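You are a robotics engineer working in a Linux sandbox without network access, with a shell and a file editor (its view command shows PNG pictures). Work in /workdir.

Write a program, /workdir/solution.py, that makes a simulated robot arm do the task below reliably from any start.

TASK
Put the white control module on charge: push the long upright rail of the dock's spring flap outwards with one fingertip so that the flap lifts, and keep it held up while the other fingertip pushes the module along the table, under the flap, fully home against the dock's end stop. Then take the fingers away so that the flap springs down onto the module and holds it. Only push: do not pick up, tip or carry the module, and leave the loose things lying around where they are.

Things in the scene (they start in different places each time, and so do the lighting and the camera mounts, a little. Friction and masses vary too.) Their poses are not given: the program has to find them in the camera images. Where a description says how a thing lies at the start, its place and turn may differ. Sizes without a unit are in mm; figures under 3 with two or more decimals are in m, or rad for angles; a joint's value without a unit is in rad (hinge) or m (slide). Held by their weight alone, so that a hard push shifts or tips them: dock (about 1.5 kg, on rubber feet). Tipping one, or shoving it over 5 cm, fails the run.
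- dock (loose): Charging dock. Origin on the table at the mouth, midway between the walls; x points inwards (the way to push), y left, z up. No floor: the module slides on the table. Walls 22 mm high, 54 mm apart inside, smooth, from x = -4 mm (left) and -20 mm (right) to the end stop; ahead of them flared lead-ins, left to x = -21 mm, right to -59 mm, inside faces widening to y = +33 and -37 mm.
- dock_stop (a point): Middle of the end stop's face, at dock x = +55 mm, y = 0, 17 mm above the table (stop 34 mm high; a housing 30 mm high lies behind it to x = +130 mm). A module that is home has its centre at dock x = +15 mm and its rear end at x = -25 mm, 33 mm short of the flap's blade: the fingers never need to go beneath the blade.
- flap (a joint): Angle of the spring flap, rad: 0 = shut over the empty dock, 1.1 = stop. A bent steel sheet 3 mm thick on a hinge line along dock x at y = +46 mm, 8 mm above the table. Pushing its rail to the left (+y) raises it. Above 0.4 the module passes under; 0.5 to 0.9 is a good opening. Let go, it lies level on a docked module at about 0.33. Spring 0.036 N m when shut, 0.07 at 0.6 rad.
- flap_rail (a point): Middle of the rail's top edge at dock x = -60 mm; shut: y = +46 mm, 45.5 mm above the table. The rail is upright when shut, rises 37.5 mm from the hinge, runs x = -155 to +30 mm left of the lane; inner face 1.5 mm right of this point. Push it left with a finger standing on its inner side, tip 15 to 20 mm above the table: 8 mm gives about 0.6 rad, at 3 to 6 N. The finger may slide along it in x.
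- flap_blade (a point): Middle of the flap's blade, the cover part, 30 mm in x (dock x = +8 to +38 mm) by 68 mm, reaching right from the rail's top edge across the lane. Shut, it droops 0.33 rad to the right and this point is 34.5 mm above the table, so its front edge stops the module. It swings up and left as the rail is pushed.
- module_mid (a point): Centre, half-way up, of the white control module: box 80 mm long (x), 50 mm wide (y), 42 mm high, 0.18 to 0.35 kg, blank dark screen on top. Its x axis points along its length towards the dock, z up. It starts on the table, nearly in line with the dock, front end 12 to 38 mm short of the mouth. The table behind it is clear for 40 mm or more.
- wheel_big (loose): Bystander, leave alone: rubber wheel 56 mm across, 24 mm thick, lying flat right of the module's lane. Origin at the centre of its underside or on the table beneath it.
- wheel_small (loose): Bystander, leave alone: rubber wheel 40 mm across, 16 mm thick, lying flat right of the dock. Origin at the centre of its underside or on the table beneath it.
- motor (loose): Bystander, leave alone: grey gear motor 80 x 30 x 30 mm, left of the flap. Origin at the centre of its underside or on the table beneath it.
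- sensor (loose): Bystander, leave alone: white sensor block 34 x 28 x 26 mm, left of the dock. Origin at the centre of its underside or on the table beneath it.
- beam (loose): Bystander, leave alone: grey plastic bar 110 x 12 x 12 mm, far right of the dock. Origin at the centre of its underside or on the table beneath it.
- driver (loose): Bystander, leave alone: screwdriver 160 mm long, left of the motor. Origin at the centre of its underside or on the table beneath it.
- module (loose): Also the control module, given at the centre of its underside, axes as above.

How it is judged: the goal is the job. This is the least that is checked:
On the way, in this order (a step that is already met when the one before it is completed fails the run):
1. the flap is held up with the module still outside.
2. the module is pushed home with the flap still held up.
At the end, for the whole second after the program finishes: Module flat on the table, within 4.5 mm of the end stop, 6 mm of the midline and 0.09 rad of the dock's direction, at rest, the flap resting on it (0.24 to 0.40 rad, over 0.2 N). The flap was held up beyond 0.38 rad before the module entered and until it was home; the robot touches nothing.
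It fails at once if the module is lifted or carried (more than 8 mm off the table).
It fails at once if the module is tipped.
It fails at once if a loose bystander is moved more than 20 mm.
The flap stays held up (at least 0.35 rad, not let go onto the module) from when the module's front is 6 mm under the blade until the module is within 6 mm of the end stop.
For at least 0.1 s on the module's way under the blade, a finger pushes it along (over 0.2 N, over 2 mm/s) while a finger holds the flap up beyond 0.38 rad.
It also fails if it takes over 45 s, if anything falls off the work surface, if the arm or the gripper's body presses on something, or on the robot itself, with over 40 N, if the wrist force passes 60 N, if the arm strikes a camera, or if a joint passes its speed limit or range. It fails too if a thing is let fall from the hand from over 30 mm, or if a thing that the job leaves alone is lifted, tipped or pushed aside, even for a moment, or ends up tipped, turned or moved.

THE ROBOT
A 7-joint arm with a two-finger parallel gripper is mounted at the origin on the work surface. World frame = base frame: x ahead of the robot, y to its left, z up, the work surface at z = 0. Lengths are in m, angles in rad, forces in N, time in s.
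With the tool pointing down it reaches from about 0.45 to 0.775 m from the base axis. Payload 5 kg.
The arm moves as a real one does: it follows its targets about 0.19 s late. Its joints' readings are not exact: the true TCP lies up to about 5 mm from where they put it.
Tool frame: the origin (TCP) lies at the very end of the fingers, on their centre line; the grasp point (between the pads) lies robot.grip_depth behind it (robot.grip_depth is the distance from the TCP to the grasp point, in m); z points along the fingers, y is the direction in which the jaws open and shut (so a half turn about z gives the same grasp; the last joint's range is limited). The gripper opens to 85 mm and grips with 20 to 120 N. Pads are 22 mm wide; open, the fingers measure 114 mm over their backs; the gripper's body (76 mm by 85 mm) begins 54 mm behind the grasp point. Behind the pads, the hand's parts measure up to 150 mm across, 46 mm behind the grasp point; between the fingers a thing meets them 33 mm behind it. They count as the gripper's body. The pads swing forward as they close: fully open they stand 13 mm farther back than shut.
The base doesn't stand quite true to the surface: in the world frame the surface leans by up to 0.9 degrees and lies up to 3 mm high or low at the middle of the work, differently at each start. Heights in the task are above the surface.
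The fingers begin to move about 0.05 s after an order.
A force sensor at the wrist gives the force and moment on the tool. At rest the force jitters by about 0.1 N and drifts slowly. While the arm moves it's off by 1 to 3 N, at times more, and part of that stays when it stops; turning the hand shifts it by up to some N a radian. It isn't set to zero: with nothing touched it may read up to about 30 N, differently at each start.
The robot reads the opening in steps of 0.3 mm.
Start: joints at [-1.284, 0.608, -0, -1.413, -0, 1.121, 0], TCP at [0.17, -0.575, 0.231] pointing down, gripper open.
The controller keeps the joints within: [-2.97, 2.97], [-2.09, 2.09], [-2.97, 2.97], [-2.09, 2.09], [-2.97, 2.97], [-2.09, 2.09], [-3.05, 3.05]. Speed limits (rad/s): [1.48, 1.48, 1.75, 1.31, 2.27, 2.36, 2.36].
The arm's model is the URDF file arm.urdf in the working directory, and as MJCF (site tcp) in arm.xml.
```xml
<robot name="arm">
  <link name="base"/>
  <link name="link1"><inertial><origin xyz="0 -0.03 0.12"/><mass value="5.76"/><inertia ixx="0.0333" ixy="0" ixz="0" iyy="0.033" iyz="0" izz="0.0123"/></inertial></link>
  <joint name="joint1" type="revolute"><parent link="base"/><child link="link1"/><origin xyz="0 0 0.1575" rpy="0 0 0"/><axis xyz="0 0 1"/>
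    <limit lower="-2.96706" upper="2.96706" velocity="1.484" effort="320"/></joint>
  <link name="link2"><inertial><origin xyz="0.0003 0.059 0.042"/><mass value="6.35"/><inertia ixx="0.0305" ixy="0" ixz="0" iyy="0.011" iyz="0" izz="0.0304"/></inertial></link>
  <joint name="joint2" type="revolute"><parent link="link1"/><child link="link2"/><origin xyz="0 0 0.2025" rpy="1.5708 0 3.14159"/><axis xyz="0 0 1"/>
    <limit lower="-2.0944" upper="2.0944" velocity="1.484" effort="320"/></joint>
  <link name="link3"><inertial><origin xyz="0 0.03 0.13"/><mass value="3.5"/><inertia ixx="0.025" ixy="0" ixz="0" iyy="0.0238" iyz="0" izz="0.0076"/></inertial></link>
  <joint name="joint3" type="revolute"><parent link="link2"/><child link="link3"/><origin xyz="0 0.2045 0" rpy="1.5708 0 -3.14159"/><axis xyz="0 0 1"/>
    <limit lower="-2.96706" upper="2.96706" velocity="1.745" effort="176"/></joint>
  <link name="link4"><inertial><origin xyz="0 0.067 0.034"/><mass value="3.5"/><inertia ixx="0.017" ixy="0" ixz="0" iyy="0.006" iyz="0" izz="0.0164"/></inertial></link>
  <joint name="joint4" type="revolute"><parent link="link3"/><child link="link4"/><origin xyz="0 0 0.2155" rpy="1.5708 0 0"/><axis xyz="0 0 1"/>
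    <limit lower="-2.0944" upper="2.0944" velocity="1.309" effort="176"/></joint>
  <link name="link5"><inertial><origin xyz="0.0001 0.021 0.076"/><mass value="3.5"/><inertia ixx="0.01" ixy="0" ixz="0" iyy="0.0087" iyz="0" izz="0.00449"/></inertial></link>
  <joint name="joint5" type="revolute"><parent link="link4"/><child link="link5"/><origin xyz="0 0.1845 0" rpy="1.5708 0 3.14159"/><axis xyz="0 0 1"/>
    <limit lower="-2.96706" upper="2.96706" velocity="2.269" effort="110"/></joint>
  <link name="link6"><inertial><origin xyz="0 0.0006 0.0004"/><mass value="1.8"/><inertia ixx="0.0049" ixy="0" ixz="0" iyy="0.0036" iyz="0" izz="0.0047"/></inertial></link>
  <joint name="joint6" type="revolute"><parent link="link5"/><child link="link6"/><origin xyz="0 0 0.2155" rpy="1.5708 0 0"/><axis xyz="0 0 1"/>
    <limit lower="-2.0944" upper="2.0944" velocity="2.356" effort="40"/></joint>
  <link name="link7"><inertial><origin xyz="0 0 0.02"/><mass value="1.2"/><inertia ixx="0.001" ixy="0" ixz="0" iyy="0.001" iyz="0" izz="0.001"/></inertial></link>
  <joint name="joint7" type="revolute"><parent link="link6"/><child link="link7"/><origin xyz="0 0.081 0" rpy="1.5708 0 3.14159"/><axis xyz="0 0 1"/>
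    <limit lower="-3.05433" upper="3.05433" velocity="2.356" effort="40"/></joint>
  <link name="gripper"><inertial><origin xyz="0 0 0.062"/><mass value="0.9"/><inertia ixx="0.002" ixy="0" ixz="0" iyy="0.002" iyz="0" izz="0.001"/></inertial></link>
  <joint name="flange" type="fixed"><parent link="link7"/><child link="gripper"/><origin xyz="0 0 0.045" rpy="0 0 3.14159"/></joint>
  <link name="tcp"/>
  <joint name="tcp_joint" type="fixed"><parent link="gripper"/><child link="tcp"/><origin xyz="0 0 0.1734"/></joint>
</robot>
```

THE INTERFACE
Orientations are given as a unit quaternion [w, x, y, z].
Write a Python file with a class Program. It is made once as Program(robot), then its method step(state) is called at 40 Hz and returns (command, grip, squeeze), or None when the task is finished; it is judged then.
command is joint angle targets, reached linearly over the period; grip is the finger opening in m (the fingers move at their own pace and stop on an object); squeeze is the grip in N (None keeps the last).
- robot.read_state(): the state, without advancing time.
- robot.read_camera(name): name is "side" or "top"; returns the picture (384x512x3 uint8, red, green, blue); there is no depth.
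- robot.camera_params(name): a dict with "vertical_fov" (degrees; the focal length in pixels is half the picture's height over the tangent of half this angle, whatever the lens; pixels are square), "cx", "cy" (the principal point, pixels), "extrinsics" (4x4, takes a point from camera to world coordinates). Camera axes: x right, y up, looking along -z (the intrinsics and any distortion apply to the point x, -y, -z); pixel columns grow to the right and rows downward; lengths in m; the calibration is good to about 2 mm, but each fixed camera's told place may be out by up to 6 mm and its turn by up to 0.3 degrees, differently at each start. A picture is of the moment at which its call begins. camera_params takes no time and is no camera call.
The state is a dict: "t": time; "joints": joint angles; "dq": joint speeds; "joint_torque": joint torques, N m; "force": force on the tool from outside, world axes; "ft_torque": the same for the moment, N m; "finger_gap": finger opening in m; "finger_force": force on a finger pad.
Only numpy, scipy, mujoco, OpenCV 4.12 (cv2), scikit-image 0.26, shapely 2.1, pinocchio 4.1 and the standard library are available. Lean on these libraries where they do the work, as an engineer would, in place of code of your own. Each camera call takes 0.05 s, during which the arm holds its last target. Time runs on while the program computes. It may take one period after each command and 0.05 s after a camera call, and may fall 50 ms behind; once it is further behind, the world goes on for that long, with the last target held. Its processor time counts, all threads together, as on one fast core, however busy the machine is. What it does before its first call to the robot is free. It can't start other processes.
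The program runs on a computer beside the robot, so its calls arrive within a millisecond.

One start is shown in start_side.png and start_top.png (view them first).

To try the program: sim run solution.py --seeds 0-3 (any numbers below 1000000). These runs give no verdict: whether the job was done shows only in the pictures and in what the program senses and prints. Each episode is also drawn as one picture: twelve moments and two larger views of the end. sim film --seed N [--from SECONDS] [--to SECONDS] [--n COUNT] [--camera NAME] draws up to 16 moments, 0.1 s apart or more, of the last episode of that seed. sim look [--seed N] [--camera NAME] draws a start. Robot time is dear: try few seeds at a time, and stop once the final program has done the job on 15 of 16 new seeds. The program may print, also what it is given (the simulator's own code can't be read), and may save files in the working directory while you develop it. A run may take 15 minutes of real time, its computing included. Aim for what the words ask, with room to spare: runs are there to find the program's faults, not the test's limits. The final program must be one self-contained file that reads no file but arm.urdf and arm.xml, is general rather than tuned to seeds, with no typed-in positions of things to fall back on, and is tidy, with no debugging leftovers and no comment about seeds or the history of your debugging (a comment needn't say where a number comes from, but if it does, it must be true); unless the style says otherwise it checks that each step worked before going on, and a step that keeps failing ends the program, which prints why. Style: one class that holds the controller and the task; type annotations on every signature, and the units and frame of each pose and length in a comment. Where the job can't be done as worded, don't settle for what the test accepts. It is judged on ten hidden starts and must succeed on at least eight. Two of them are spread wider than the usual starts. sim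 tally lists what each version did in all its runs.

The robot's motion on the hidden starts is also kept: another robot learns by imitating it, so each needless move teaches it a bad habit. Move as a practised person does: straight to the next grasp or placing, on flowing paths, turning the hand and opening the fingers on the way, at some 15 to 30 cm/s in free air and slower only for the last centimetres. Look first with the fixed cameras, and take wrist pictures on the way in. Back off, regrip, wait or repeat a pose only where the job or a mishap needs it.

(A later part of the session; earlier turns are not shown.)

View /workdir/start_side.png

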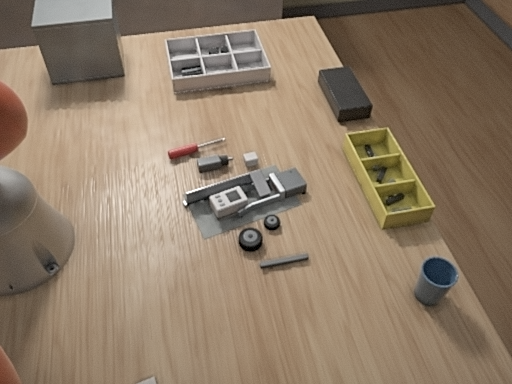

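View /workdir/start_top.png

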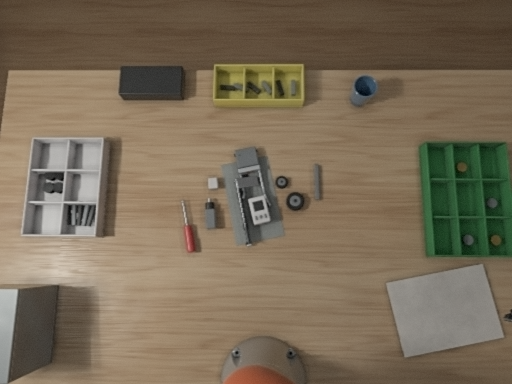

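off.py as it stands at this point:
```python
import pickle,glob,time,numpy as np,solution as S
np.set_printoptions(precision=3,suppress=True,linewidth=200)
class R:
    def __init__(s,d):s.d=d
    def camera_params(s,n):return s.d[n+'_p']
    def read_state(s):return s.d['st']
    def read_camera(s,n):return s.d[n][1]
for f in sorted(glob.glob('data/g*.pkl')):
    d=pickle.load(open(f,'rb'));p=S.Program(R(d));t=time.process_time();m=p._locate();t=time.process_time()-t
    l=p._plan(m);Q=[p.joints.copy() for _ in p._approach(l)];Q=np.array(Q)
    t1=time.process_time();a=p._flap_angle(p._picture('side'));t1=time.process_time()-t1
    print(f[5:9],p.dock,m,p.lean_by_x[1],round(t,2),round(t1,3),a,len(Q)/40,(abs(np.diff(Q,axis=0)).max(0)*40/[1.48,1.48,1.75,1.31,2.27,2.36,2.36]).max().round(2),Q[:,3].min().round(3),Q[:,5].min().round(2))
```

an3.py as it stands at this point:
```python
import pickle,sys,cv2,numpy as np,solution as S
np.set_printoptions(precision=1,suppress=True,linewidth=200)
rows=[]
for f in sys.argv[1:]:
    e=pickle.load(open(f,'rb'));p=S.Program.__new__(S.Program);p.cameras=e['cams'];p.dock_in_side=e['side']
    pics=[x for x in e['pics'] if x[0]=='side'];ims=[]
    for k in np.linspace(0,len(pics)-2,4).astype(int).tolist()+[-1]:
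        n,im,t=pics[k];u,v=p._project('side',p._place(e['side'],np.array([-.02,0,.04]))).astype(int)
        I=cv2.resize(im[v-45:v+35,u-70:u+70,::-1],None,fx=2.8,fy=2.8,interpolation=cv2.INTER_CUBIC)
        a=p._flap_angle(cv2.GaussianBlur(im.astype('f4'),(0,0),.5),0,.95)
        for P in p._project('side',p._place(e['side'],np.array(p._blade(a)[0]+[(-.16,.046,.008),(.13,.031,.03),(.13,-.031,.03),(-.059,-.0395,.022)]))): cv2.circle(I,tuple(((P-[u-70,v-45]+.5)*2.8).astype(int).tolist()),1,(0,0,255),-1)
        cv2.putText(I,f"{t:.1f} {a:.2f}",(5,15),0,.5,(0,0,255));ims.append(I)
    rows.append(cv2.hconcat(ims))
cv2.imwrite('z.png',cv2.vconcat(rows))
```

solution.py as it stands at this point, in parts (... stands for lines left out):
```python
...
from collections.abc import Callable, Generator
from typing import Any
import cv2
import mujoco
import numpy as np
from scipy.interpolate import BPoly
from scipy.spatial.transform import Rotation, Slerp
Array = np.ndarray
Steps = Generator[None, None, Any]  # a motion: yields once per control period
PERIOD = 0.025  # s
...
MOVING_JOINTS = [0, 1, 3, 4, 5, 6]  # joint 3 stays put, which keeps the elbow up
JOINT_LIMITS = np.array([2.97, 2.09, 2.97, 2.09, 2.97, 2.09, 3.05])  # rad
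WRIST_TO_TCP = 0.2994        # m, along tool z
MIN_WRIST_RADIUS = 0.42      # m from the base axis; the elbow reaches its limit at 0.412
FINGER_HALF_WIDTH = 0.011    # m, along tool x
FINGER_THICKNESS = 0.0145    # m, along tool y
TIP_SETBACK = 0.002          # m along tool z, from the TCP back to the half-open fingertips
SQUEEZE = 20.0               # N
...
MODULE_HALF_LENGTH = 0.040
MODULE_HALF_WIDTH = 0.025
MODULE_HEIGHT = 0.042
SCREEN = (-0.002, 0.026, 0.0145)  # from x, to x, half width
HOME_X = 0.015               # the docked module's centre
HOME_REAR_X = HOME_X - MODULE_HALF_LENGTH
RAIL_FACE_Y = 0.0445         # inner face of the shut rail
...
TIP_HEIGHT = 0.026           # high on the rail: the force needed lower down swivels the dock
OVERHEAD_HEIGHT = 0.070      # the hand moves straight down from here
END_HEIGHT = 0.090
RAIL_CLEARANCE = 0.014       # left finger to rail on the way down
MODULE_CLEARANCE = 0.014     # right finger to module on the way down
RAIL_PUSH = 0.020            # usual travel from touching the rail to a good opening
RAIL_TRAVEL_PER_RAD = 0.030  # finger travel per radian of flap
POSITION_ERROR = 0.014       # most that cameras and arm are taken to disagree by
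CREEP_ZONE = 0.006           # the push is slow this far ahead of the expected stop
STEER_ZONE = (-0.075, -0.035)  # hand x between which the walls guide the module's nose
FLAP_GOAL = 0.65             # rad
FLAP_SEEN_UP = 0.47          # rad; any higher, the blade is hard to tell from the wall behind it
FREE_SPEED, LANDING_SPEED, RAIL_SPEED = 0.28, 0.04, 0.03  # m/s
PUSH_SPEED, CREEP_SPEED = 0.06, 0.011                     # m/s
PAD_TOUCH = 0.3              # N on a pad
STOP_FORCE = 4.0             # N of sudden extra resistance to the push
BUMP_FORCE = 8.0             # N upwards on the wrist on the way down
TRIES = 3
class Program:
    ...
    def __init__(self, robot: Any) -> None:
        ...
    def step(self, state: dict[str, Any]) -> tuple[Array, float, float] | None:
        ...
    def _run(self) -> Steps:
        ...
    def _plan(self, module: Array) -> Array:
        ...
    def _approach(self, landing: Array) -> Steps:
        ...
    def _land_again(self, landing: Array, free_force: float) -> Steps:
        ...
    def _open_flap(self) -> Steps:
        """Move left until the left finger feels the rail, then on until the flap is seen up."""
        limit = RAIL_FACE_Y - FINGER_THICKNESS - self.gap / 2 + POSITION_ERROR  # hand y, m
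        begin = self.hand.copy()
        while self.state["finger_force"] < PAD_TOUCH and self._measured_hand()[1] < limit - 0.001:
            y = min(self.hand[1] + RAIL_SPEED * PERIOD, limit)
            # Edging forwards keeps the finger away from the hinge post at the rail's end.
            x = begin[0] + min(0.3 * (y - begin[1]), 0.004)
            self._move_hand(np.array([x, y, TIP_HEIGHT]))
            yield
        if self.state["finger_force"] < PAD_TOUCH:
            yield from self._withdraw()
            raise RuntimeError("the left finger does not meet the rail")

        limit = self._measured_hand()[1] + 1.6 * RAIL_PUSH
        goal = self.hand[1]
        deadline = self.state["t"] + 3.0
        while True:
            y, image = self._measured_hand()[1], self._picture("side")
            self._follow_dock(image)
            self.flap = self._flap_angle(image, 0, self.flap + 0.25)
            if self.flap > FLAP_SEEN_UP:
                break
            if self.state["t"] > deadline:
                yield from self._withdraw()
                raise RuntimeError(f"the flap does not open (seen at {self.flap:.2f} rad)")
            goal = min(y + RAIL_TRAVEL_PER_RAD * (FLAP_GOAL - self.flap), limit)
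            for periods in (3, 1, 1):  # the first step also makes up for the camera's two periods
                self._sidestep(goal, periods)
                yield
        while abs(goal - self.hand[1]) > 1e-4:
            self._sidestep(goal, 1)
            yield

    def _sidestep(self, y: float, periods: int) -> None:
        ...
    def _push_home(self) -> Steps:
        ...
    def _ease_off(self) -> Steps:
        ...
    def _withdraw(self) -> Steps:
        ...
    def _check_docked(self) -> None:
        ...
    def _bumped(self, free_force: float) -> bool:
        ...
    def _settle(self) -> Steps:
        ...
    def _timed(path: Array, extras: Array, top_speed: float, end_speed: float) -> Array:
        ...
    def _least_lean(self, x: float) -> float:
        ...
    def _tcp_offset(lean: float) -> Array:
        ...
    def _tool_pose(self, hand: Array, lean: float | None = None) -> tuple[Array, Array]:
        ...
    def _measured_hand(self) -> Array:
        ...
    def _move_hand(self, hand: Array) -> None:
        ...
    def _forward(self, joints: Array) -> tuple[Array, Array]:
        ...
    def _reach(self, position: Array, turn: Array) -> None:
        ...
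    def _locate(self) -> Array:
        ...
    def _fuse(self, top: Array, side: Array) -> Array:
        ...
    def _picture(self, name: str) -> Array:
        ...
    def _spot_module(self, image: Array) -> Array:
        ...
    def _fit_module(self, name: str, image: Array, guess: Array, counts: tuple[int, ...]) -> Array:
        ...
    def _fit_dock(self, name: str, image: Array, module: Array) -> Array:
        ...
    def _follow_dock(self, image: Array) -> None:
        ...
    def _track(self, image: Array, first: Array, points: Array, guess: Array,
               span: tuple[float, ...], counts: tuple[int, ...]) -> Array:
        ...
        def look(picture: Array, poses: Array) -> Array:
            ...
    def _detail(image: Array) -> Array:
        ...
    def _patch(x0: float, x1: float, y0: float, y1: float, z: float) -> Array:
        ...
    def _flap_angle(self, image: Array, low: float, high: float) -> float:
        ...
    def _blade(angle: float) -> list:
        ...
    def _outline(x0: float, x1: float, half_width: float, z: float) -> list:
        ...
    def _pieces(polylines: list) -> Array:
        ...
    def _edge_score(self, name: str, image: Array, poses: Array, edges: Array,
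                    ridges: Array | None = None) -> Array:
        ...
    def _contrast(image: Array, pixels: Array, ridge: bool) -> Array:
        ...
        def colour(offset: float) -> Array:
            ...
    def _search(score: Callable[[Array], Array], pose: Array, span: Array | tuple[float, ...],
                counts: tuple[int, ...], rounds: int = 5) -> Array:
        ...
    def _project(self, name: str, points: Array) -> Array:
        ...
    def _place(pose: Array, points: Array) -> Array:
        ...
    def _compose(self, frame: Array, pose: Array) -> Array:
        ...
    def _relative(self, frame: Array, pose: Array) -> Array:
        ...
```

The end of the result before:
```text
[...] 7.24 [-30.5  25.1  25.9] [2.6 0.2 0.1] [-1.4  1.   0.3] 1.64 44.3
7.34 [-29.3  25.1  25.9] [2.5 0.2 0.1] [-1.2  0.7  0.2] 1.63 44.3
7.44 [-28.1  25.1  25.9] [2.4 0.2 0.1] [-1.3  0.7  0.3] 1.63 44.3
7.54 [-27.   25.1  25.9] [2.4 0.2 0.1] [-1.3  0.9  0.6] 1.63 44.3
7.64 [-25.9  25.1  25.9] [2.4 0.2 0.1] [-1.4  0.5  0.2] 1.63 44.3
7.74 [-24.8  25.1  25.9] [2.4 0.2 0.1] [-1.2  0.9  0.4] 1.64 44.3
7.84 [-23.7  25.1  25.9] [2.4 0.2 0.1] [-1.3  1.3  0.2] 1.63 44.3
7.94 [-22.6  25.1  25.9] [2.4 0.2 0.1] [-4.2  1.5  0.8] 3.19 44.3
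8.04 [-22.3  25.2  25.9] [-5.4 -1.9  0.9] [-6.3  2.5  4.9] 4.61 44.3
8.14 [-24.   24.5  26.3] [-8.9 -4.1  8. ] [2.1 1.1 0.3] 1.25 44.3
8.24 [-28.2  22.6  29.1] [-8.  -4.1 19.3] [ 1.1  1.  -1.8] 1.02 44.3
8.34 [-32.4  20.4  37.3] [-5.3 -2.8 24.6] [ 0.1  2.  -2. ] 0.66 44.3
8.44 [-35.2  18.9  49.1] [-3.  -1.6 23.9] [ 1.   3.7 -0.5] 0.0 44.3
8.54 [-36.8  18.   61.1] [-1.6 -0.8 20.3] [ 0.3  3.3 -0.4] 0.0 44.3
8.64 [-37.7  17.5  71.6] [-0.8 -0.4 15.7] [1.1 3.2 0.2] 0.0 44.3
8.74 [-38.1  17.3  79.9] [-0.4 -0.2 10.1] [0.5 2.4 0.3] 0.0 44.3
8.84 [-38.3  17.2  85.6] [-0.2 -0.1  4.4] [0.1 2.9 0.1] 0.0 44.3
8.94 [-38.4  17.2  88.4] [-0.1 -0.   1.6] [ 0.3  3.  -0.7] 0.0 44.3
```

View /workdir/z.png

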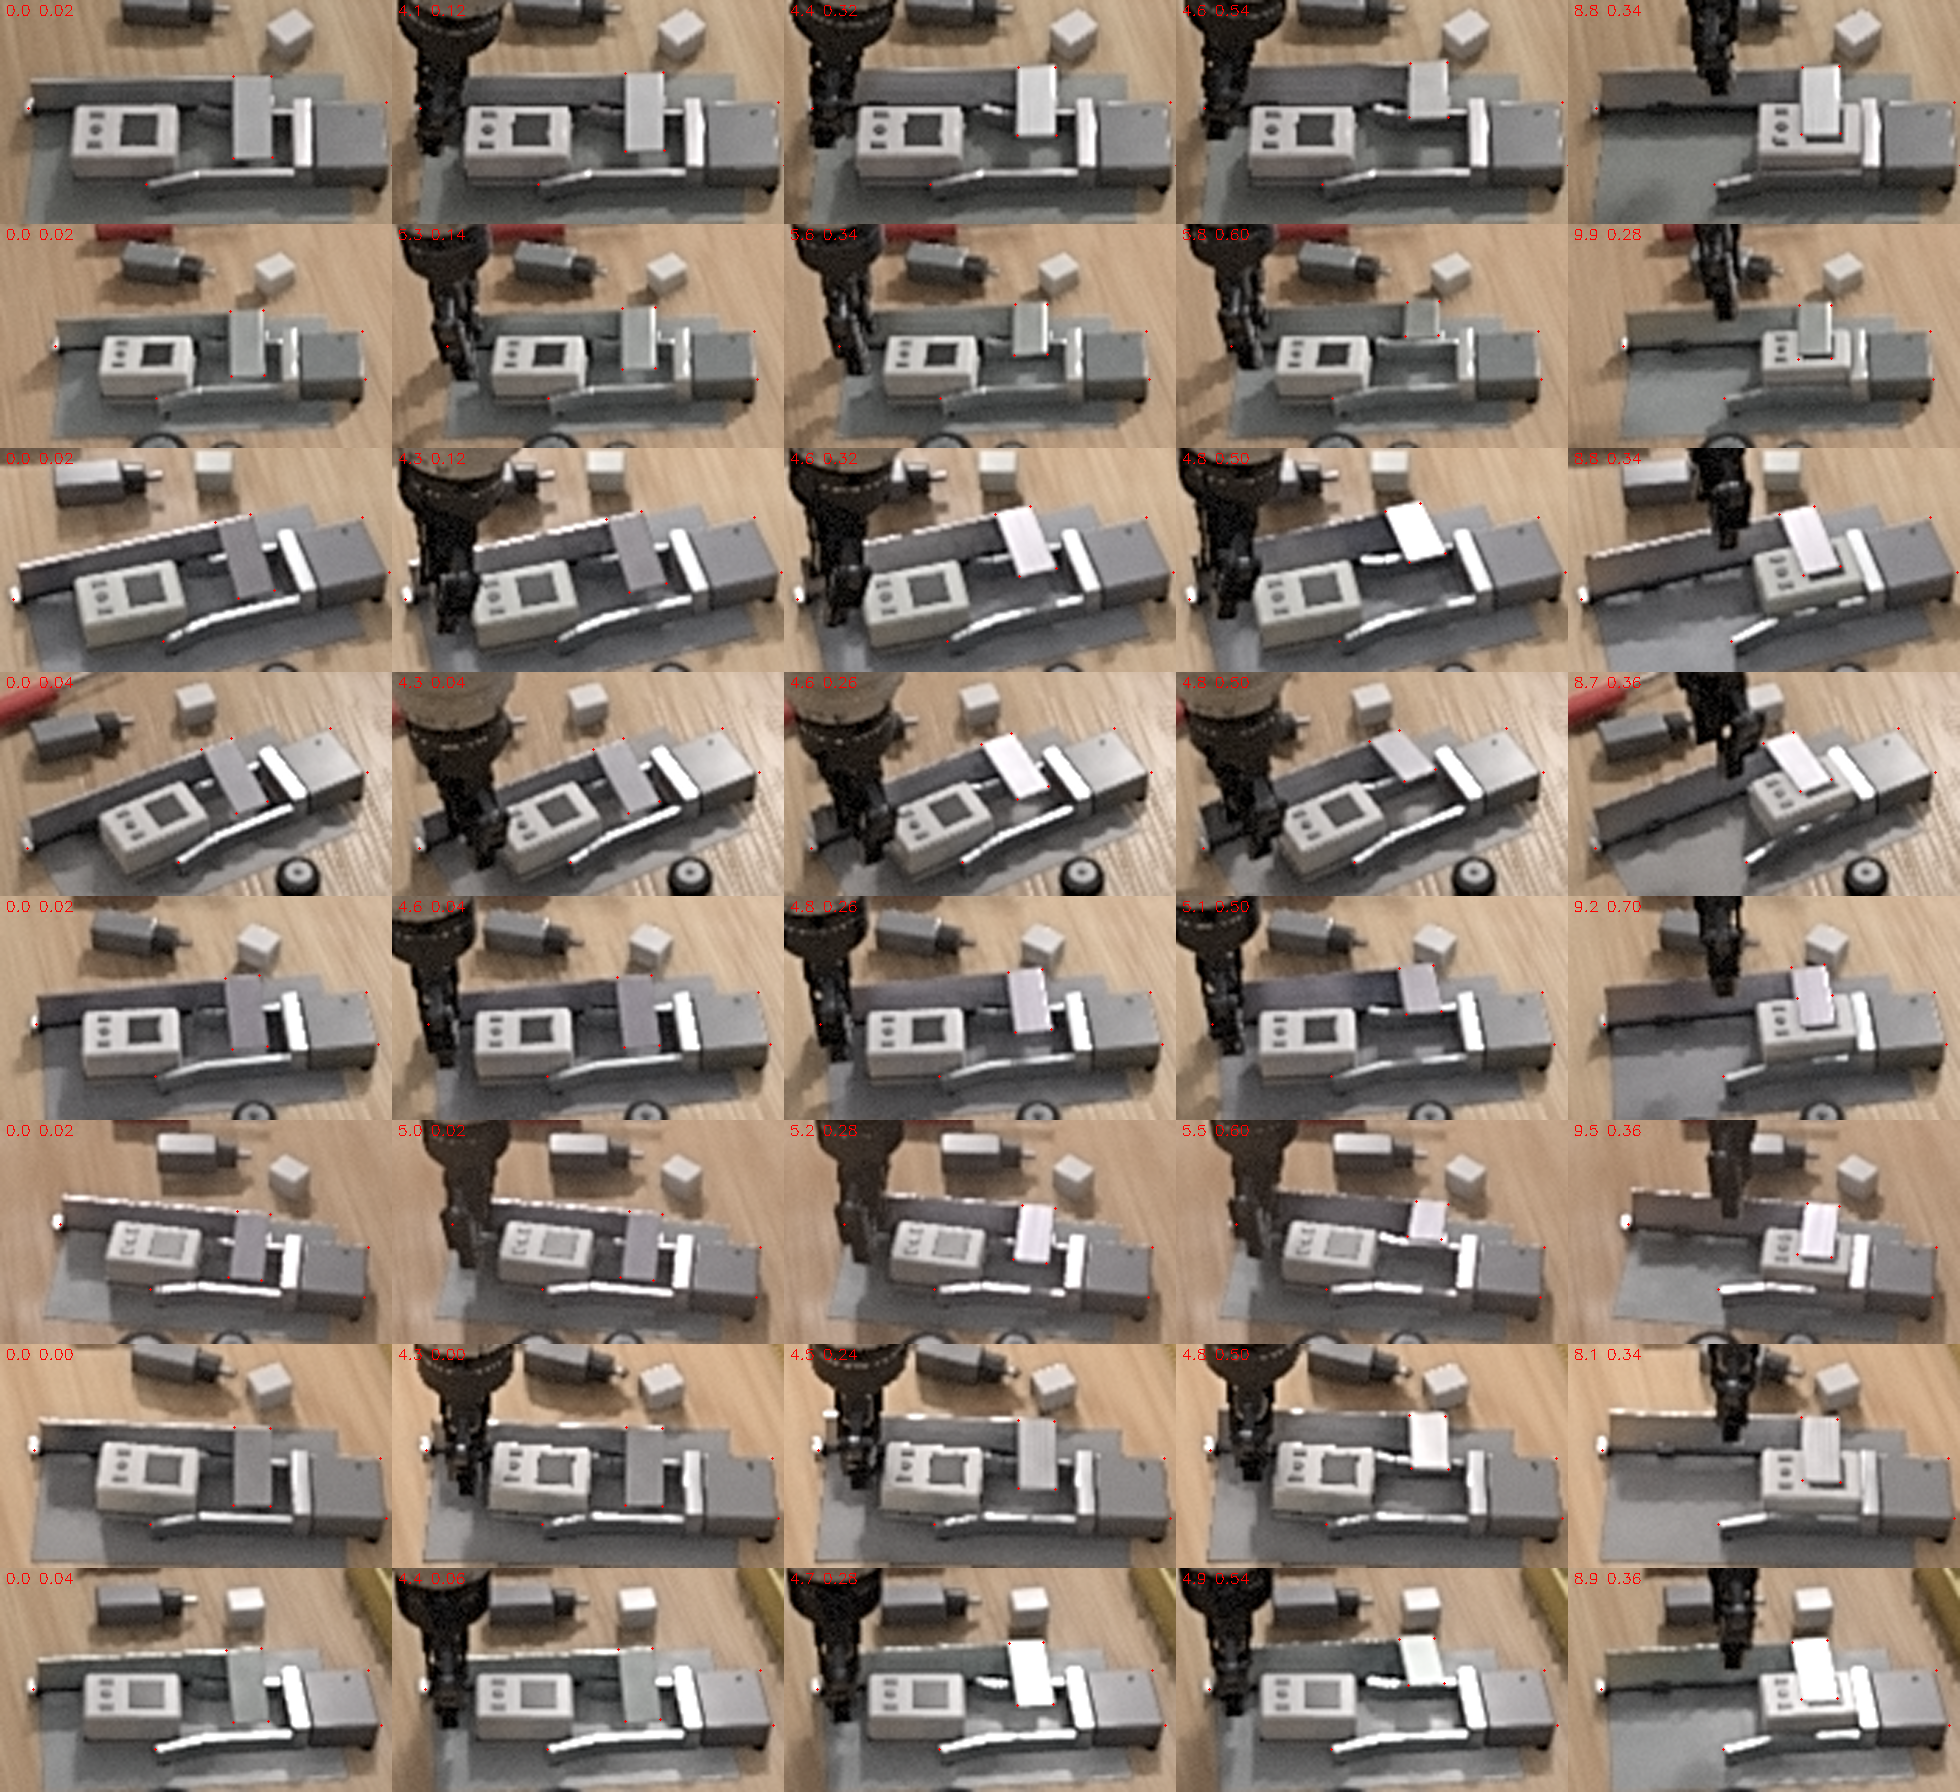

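```bash
cd /workdir; python - <<'E'
s=open('solution.py').read()
a="limit = RAIL_FACE_Y - FINGER_THICKNESS - self.gap / 2 + POSITION_ERROR  # hand y, m"
assert a in s
s=s.replace(a,"limit = RAIL_FACE_Y - FINGER_THICKNESS - self.gap / 2 + 1.3 * POSITION_ERROR  # hand y, m")
open('solution.py','w').write(s)
E
python mk.py; rm data/r_*
cat dbg.py - > d1.py <<'E'
B2=Program
class Program(B2):
    nxt=[-.085,-.06,-.03]
    def step(s,st):
        if s.nxt and s.flap>.4 and s.hand[0]>s.nxt[0]: s.nxt=s.nxt[1:];s._picture('side')
        return super().step(st)
E
cat dbg.py - > d2.py <<'E'
B2=Program
class Program(B2):
    def _approach(s,l):
        l=l+[.021,0,0]; return super()._approach(l)
E
cat dbg.py - > d3.py <<'E'
B2=Program
class Program(B2):
    n=0
    def _open_flap(s):
        yield from super()._open_flap()
        if s.n==0:
            s.n=1;y=s.hand[1]-.013
            while abs(s.hand[1]-y)>1e-4:
                s._sidestep(y,1);yield
E
sim run d1.py --seeds 6-9 | grep -v drawn; sed -i 's/np.linspace(0,len(pics)-2,4).astype(int).tolist()/[-5,-4,-3,-2]/' an3.py; python an3.py data/r_*; sim run d2.py --seeds 2-2;  sim run d3.py --seeds 4-4
cat > off2.py <<'E'
exec(open('off.py').read().split('for f in')[0])
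d=pickle.load(open(sorted(glob.glob('data/g*.pkl'))[0],'rb'))
for x in (.44,.48,.72):
  for y in (-.27,0,.27):
    for a in (-.65,0,.65):
        p=S.Program(R(d));p.dock=np.array([x,y,a])
        try:
            l=p._plan(np.array([-.082,0,0]));Q=[p.joints.copy() for _ in p._approach(l)];n=len(Q)
            for h in np.r_[np.linspace(l,l+[0,.035,0],40),np.linspace(l+[0,.035,0],[-.01,.03,.026],100),np.linspace([-.01,.03,.026],[-.05,.02,.09],40)]:p._move_hand(h);Q.append(p.joints)
            Q=np.array(Q);print(x,y,a,p.lean_by_x[1],(abs(np.diff(Q,axis=0)).max(0)*40/[1.48,1.48,1.75,1.31,2.27,2.36,2.36]).max().round(2),Q[:,3].min().round(3))
        except RuntimeError as e:print(x,y,a,e)
E
python off2.py
```

View /workdir/z.png

```text
seed 6: ran (9.92 s, 0.2 s of it while the program computed)
  peaks (forces smoothed over 0.04 s; joint_speed as a share of its limit): {'wrist_N': 12.45, 'joint_speed': 0.35}
  printed:
    dock [ 0.602 -0.03  -0.092] side-fused [  2.6   5.2 -17.8] mod [-52.5   0.9 -15. ] gap 41.6 lean [0. 0.]
    0.9:0.04/0.6/0 4.3:0.16/1.1/0 7.8:0.30/1.2/0 11.5:0.42/1.5/0 15.1:0.54/1.5/0
    push 4.8 7.6 True xerr 2.3 yext 18.4
    Docked: module 0.4 mm short of the stop, -1.1 mm off the midline, turned -0.03 rad; flap at 0.26 rad.
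     10.1:0.26/0.0/-5
seed 7: ran (11.66 s, 0.21 s of it while the program computed)
  peaks (forces smoothed over 0.04 s; joint_speed as a share of its limit): {'wrist_N': 8.21, 'joint_speed': 0.4}
  printed:
    dock [ 0.497  0.183 -0.196] side-fused [-1.   5.3 -1.9] mod [-70.4   2.7  45. ] gap 37.9 lean [0.01 0.  ]
    1.7:0.02/0.7/0 5.0:0.12/1.1/0 8.5:0.22/1.1/0 12.2:0.30/1.2/-5 16.0:0.36/1.3/-18 19.7:0.42/1.4/-28 22.9:0.46/1.5/-28 25.3:0.48/1.5/-35
    push 6.1 9.3 True xerr 3.6 yext 25.1
    Docked: module -0.4 mm short of the stop, -1.5 mm off the midline, turned 0.00 rad; flap at 0.34 rad.
     17.2:0.34/0.0/-53
seed 8: ran (10.47 s, 0.2 s of it while the program computed)
  peaks (forces smoothed over 0.04 s; joint_speed as a share of its limit): {'wrist_N': 9.34, 'joint_speed': 0.39}
  printed:
    dock [0.5   0.09  0.202] side-fused [-1.5 -4.4 -8.4] mod [-54.6  -0.9 -16.9] gap 44.4 lean [0.11 0.  ]
    6.2:0.04/0.6/0 9.6:0.14/0.9/0 13.1:0.28/1.0/0 16.8:0.38/1.1/0 20.5:0.50/1.3/0
    push 5.2 8.2 True xerr 3.7 yext 24.9
    Docked: module -0.3 mm short of the stop, -1.1 mm off the midline, turned -0.02 rad; flap at 0.36 rad.
     16.8:0.36/0.0/0
seed 9: ran (9.2 s, 0.2 s of it while the program computed)
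  peaks (forces smoothed over 0.04 s; joint_speed as a share of its limit): {'wrist_N': 10.87, 'joint_speed': 0.34}
  printed:
    dock [ 0.564 -0.157  0.197] side-fused [-5.4 -0.2 -3.3] mod [-58.8   4.2  59.1] gap 35.2 lean [0. 0.]
    -2.1:0.02/0.6/3 1.3:0.14/1.0/3 4.8:0.28/1.1/3 8.5:0.40/1.4/3 12.1:0.54/1.4/3
    push 4.1 6.9 True xerr 1.2 yext 16.2
    Docked: module -0.0 mm short of the stop, -2.5 mm off the midline, turned -0.03 rad; flap at 0.34 rad.
     8.0:0.34/0.0/0
4 run
seed 2: stopped at 3.58 s: the force at the wrist passed 60 N (3.58 s, 0.15 s of it while the program computed)
  peaks (forces smoothed over 0.04 s; joint_speed as a share of its limit): {'wrist_N': 71.1, 'joint_speed': 0.33}
  printed:
    dock [ 0.634 -0.073 -0.285] side-fused [-0.8  1.9  0.9] mod [-62.4   2.4 -63.8] gap 40.4 lean [0. 0.]
    A finger met something on the way down; landing farther off.
seed 2 drawn, picture: /workdir/pics/film_39_2.png
1 run
seed 4: ran (13.47 s, 0.2 s of it while the program computed)
  peaks (forces smoothed over 0.04 s; joint_speed as a share of its limit): {'wrist_N': 10.34, 'joint_speed': 0.36}
  printed:
    dock [ 0.582  0.106 -0.312] side-fused [-0.1  1.3  0. ] mod [-62.   -1.8 -28.1] gap 46.0 lean [0. 0.]
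    1.7:0.02/0.7/0 5.0:0.14/1.1/3 8.5:0.28/1.2/3 12.2:0.42/1.4/5 15.8:0.60/1.5/3
    push 6.0 7.2 False xerr -36.1 yext 6.3
    The module stuck short of the end stop; easing off.
     6.1:0.14/1.2/23 6.2:0.14/1.2/5 8.4:0.24/1.1/8 11.6:0.36/1.2/10 15.2:0.50/1.5/10
    push 8.1 11.2 True xerr 14.3 yext 20.9
    Docked: module -1.0 mm short of the stop, 0.3 mm off the midline, turned 0.03 rad; flap at 0.36 rad.
     12.7:0.36/0.0/0
seed 4 drawn, picture: /workdir/pics/film_40_4.png
1 run
0.44 -0.27 -0.65 [0.18 0.  ] 0.32 -2.068
0.44 -0.27 0 the arm cannot reach [ 0.291 -0.251  0.025]
0.44 -0.27 0.65 [0. 0.] 0.62 -1.967
0.44 0 -0.65 [0.45 0.11] 0.32 -2.073
0.44 0 0 [0.47 0.13] 0.39 -2.064
0.44 0 0.65 the arm cannot reach [ 0.303 -0.076  0.029]
0.44 0.27 -0.65 [0. 0.] 0.37 -1.899
0.44 0.27 0 [0.11 0.  ] 0.39 -2.072
0.44 0.27 0.65 [0.18 0.  ] 0.42 -2.068
0.48 -0.27 -0.65 [0.06 0.  ] 0.34 -2.063
0.48 -0.27 0 [0. 0.] 0.36 -2.089
0.48 -0.27 0.65 [0. 0.] 0.55 -1.884
0.48 0 -0.65 [0.25 0.  ] 0.35 -2.074
0.48 0 0 [0.32 0.  ] 0.39 -2.062
0.48 0 0.65 the arm cannot reach [ 0.349 -0.078  0.027]
0.48 0.27 -0.65 [0. 0.] 0.36 -1.815
0.48 0.27 0 [0. 0.] 0.4 -2.052
0.48 0.27 0.65 [0.06 0.  ] 0.4 -2.068
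0.72 -0.27 -0.65 [0. 0.] 0.31 -1.413
0.72 -0.27 0 [0. 0.] 0.31 -1.418
0.72 -0.27 0.65 [0. 0.] 0.3 -1.413
0.72 0 -0.65 [0. 0.] 0.31 -1.48
0.72 0 0 [0. 0.] 0.32 -1.595
0.72 0 0.65 [0. 0.] 0.31 -1.537
0.72 0.27 -0.65 [0. 0.] 0.31 -1.413
0.72 0.27 0 [0. 0.] 0.31 -1.413
0.72 0.27 0.65 [0. 0.] 0.31 -1.424
```

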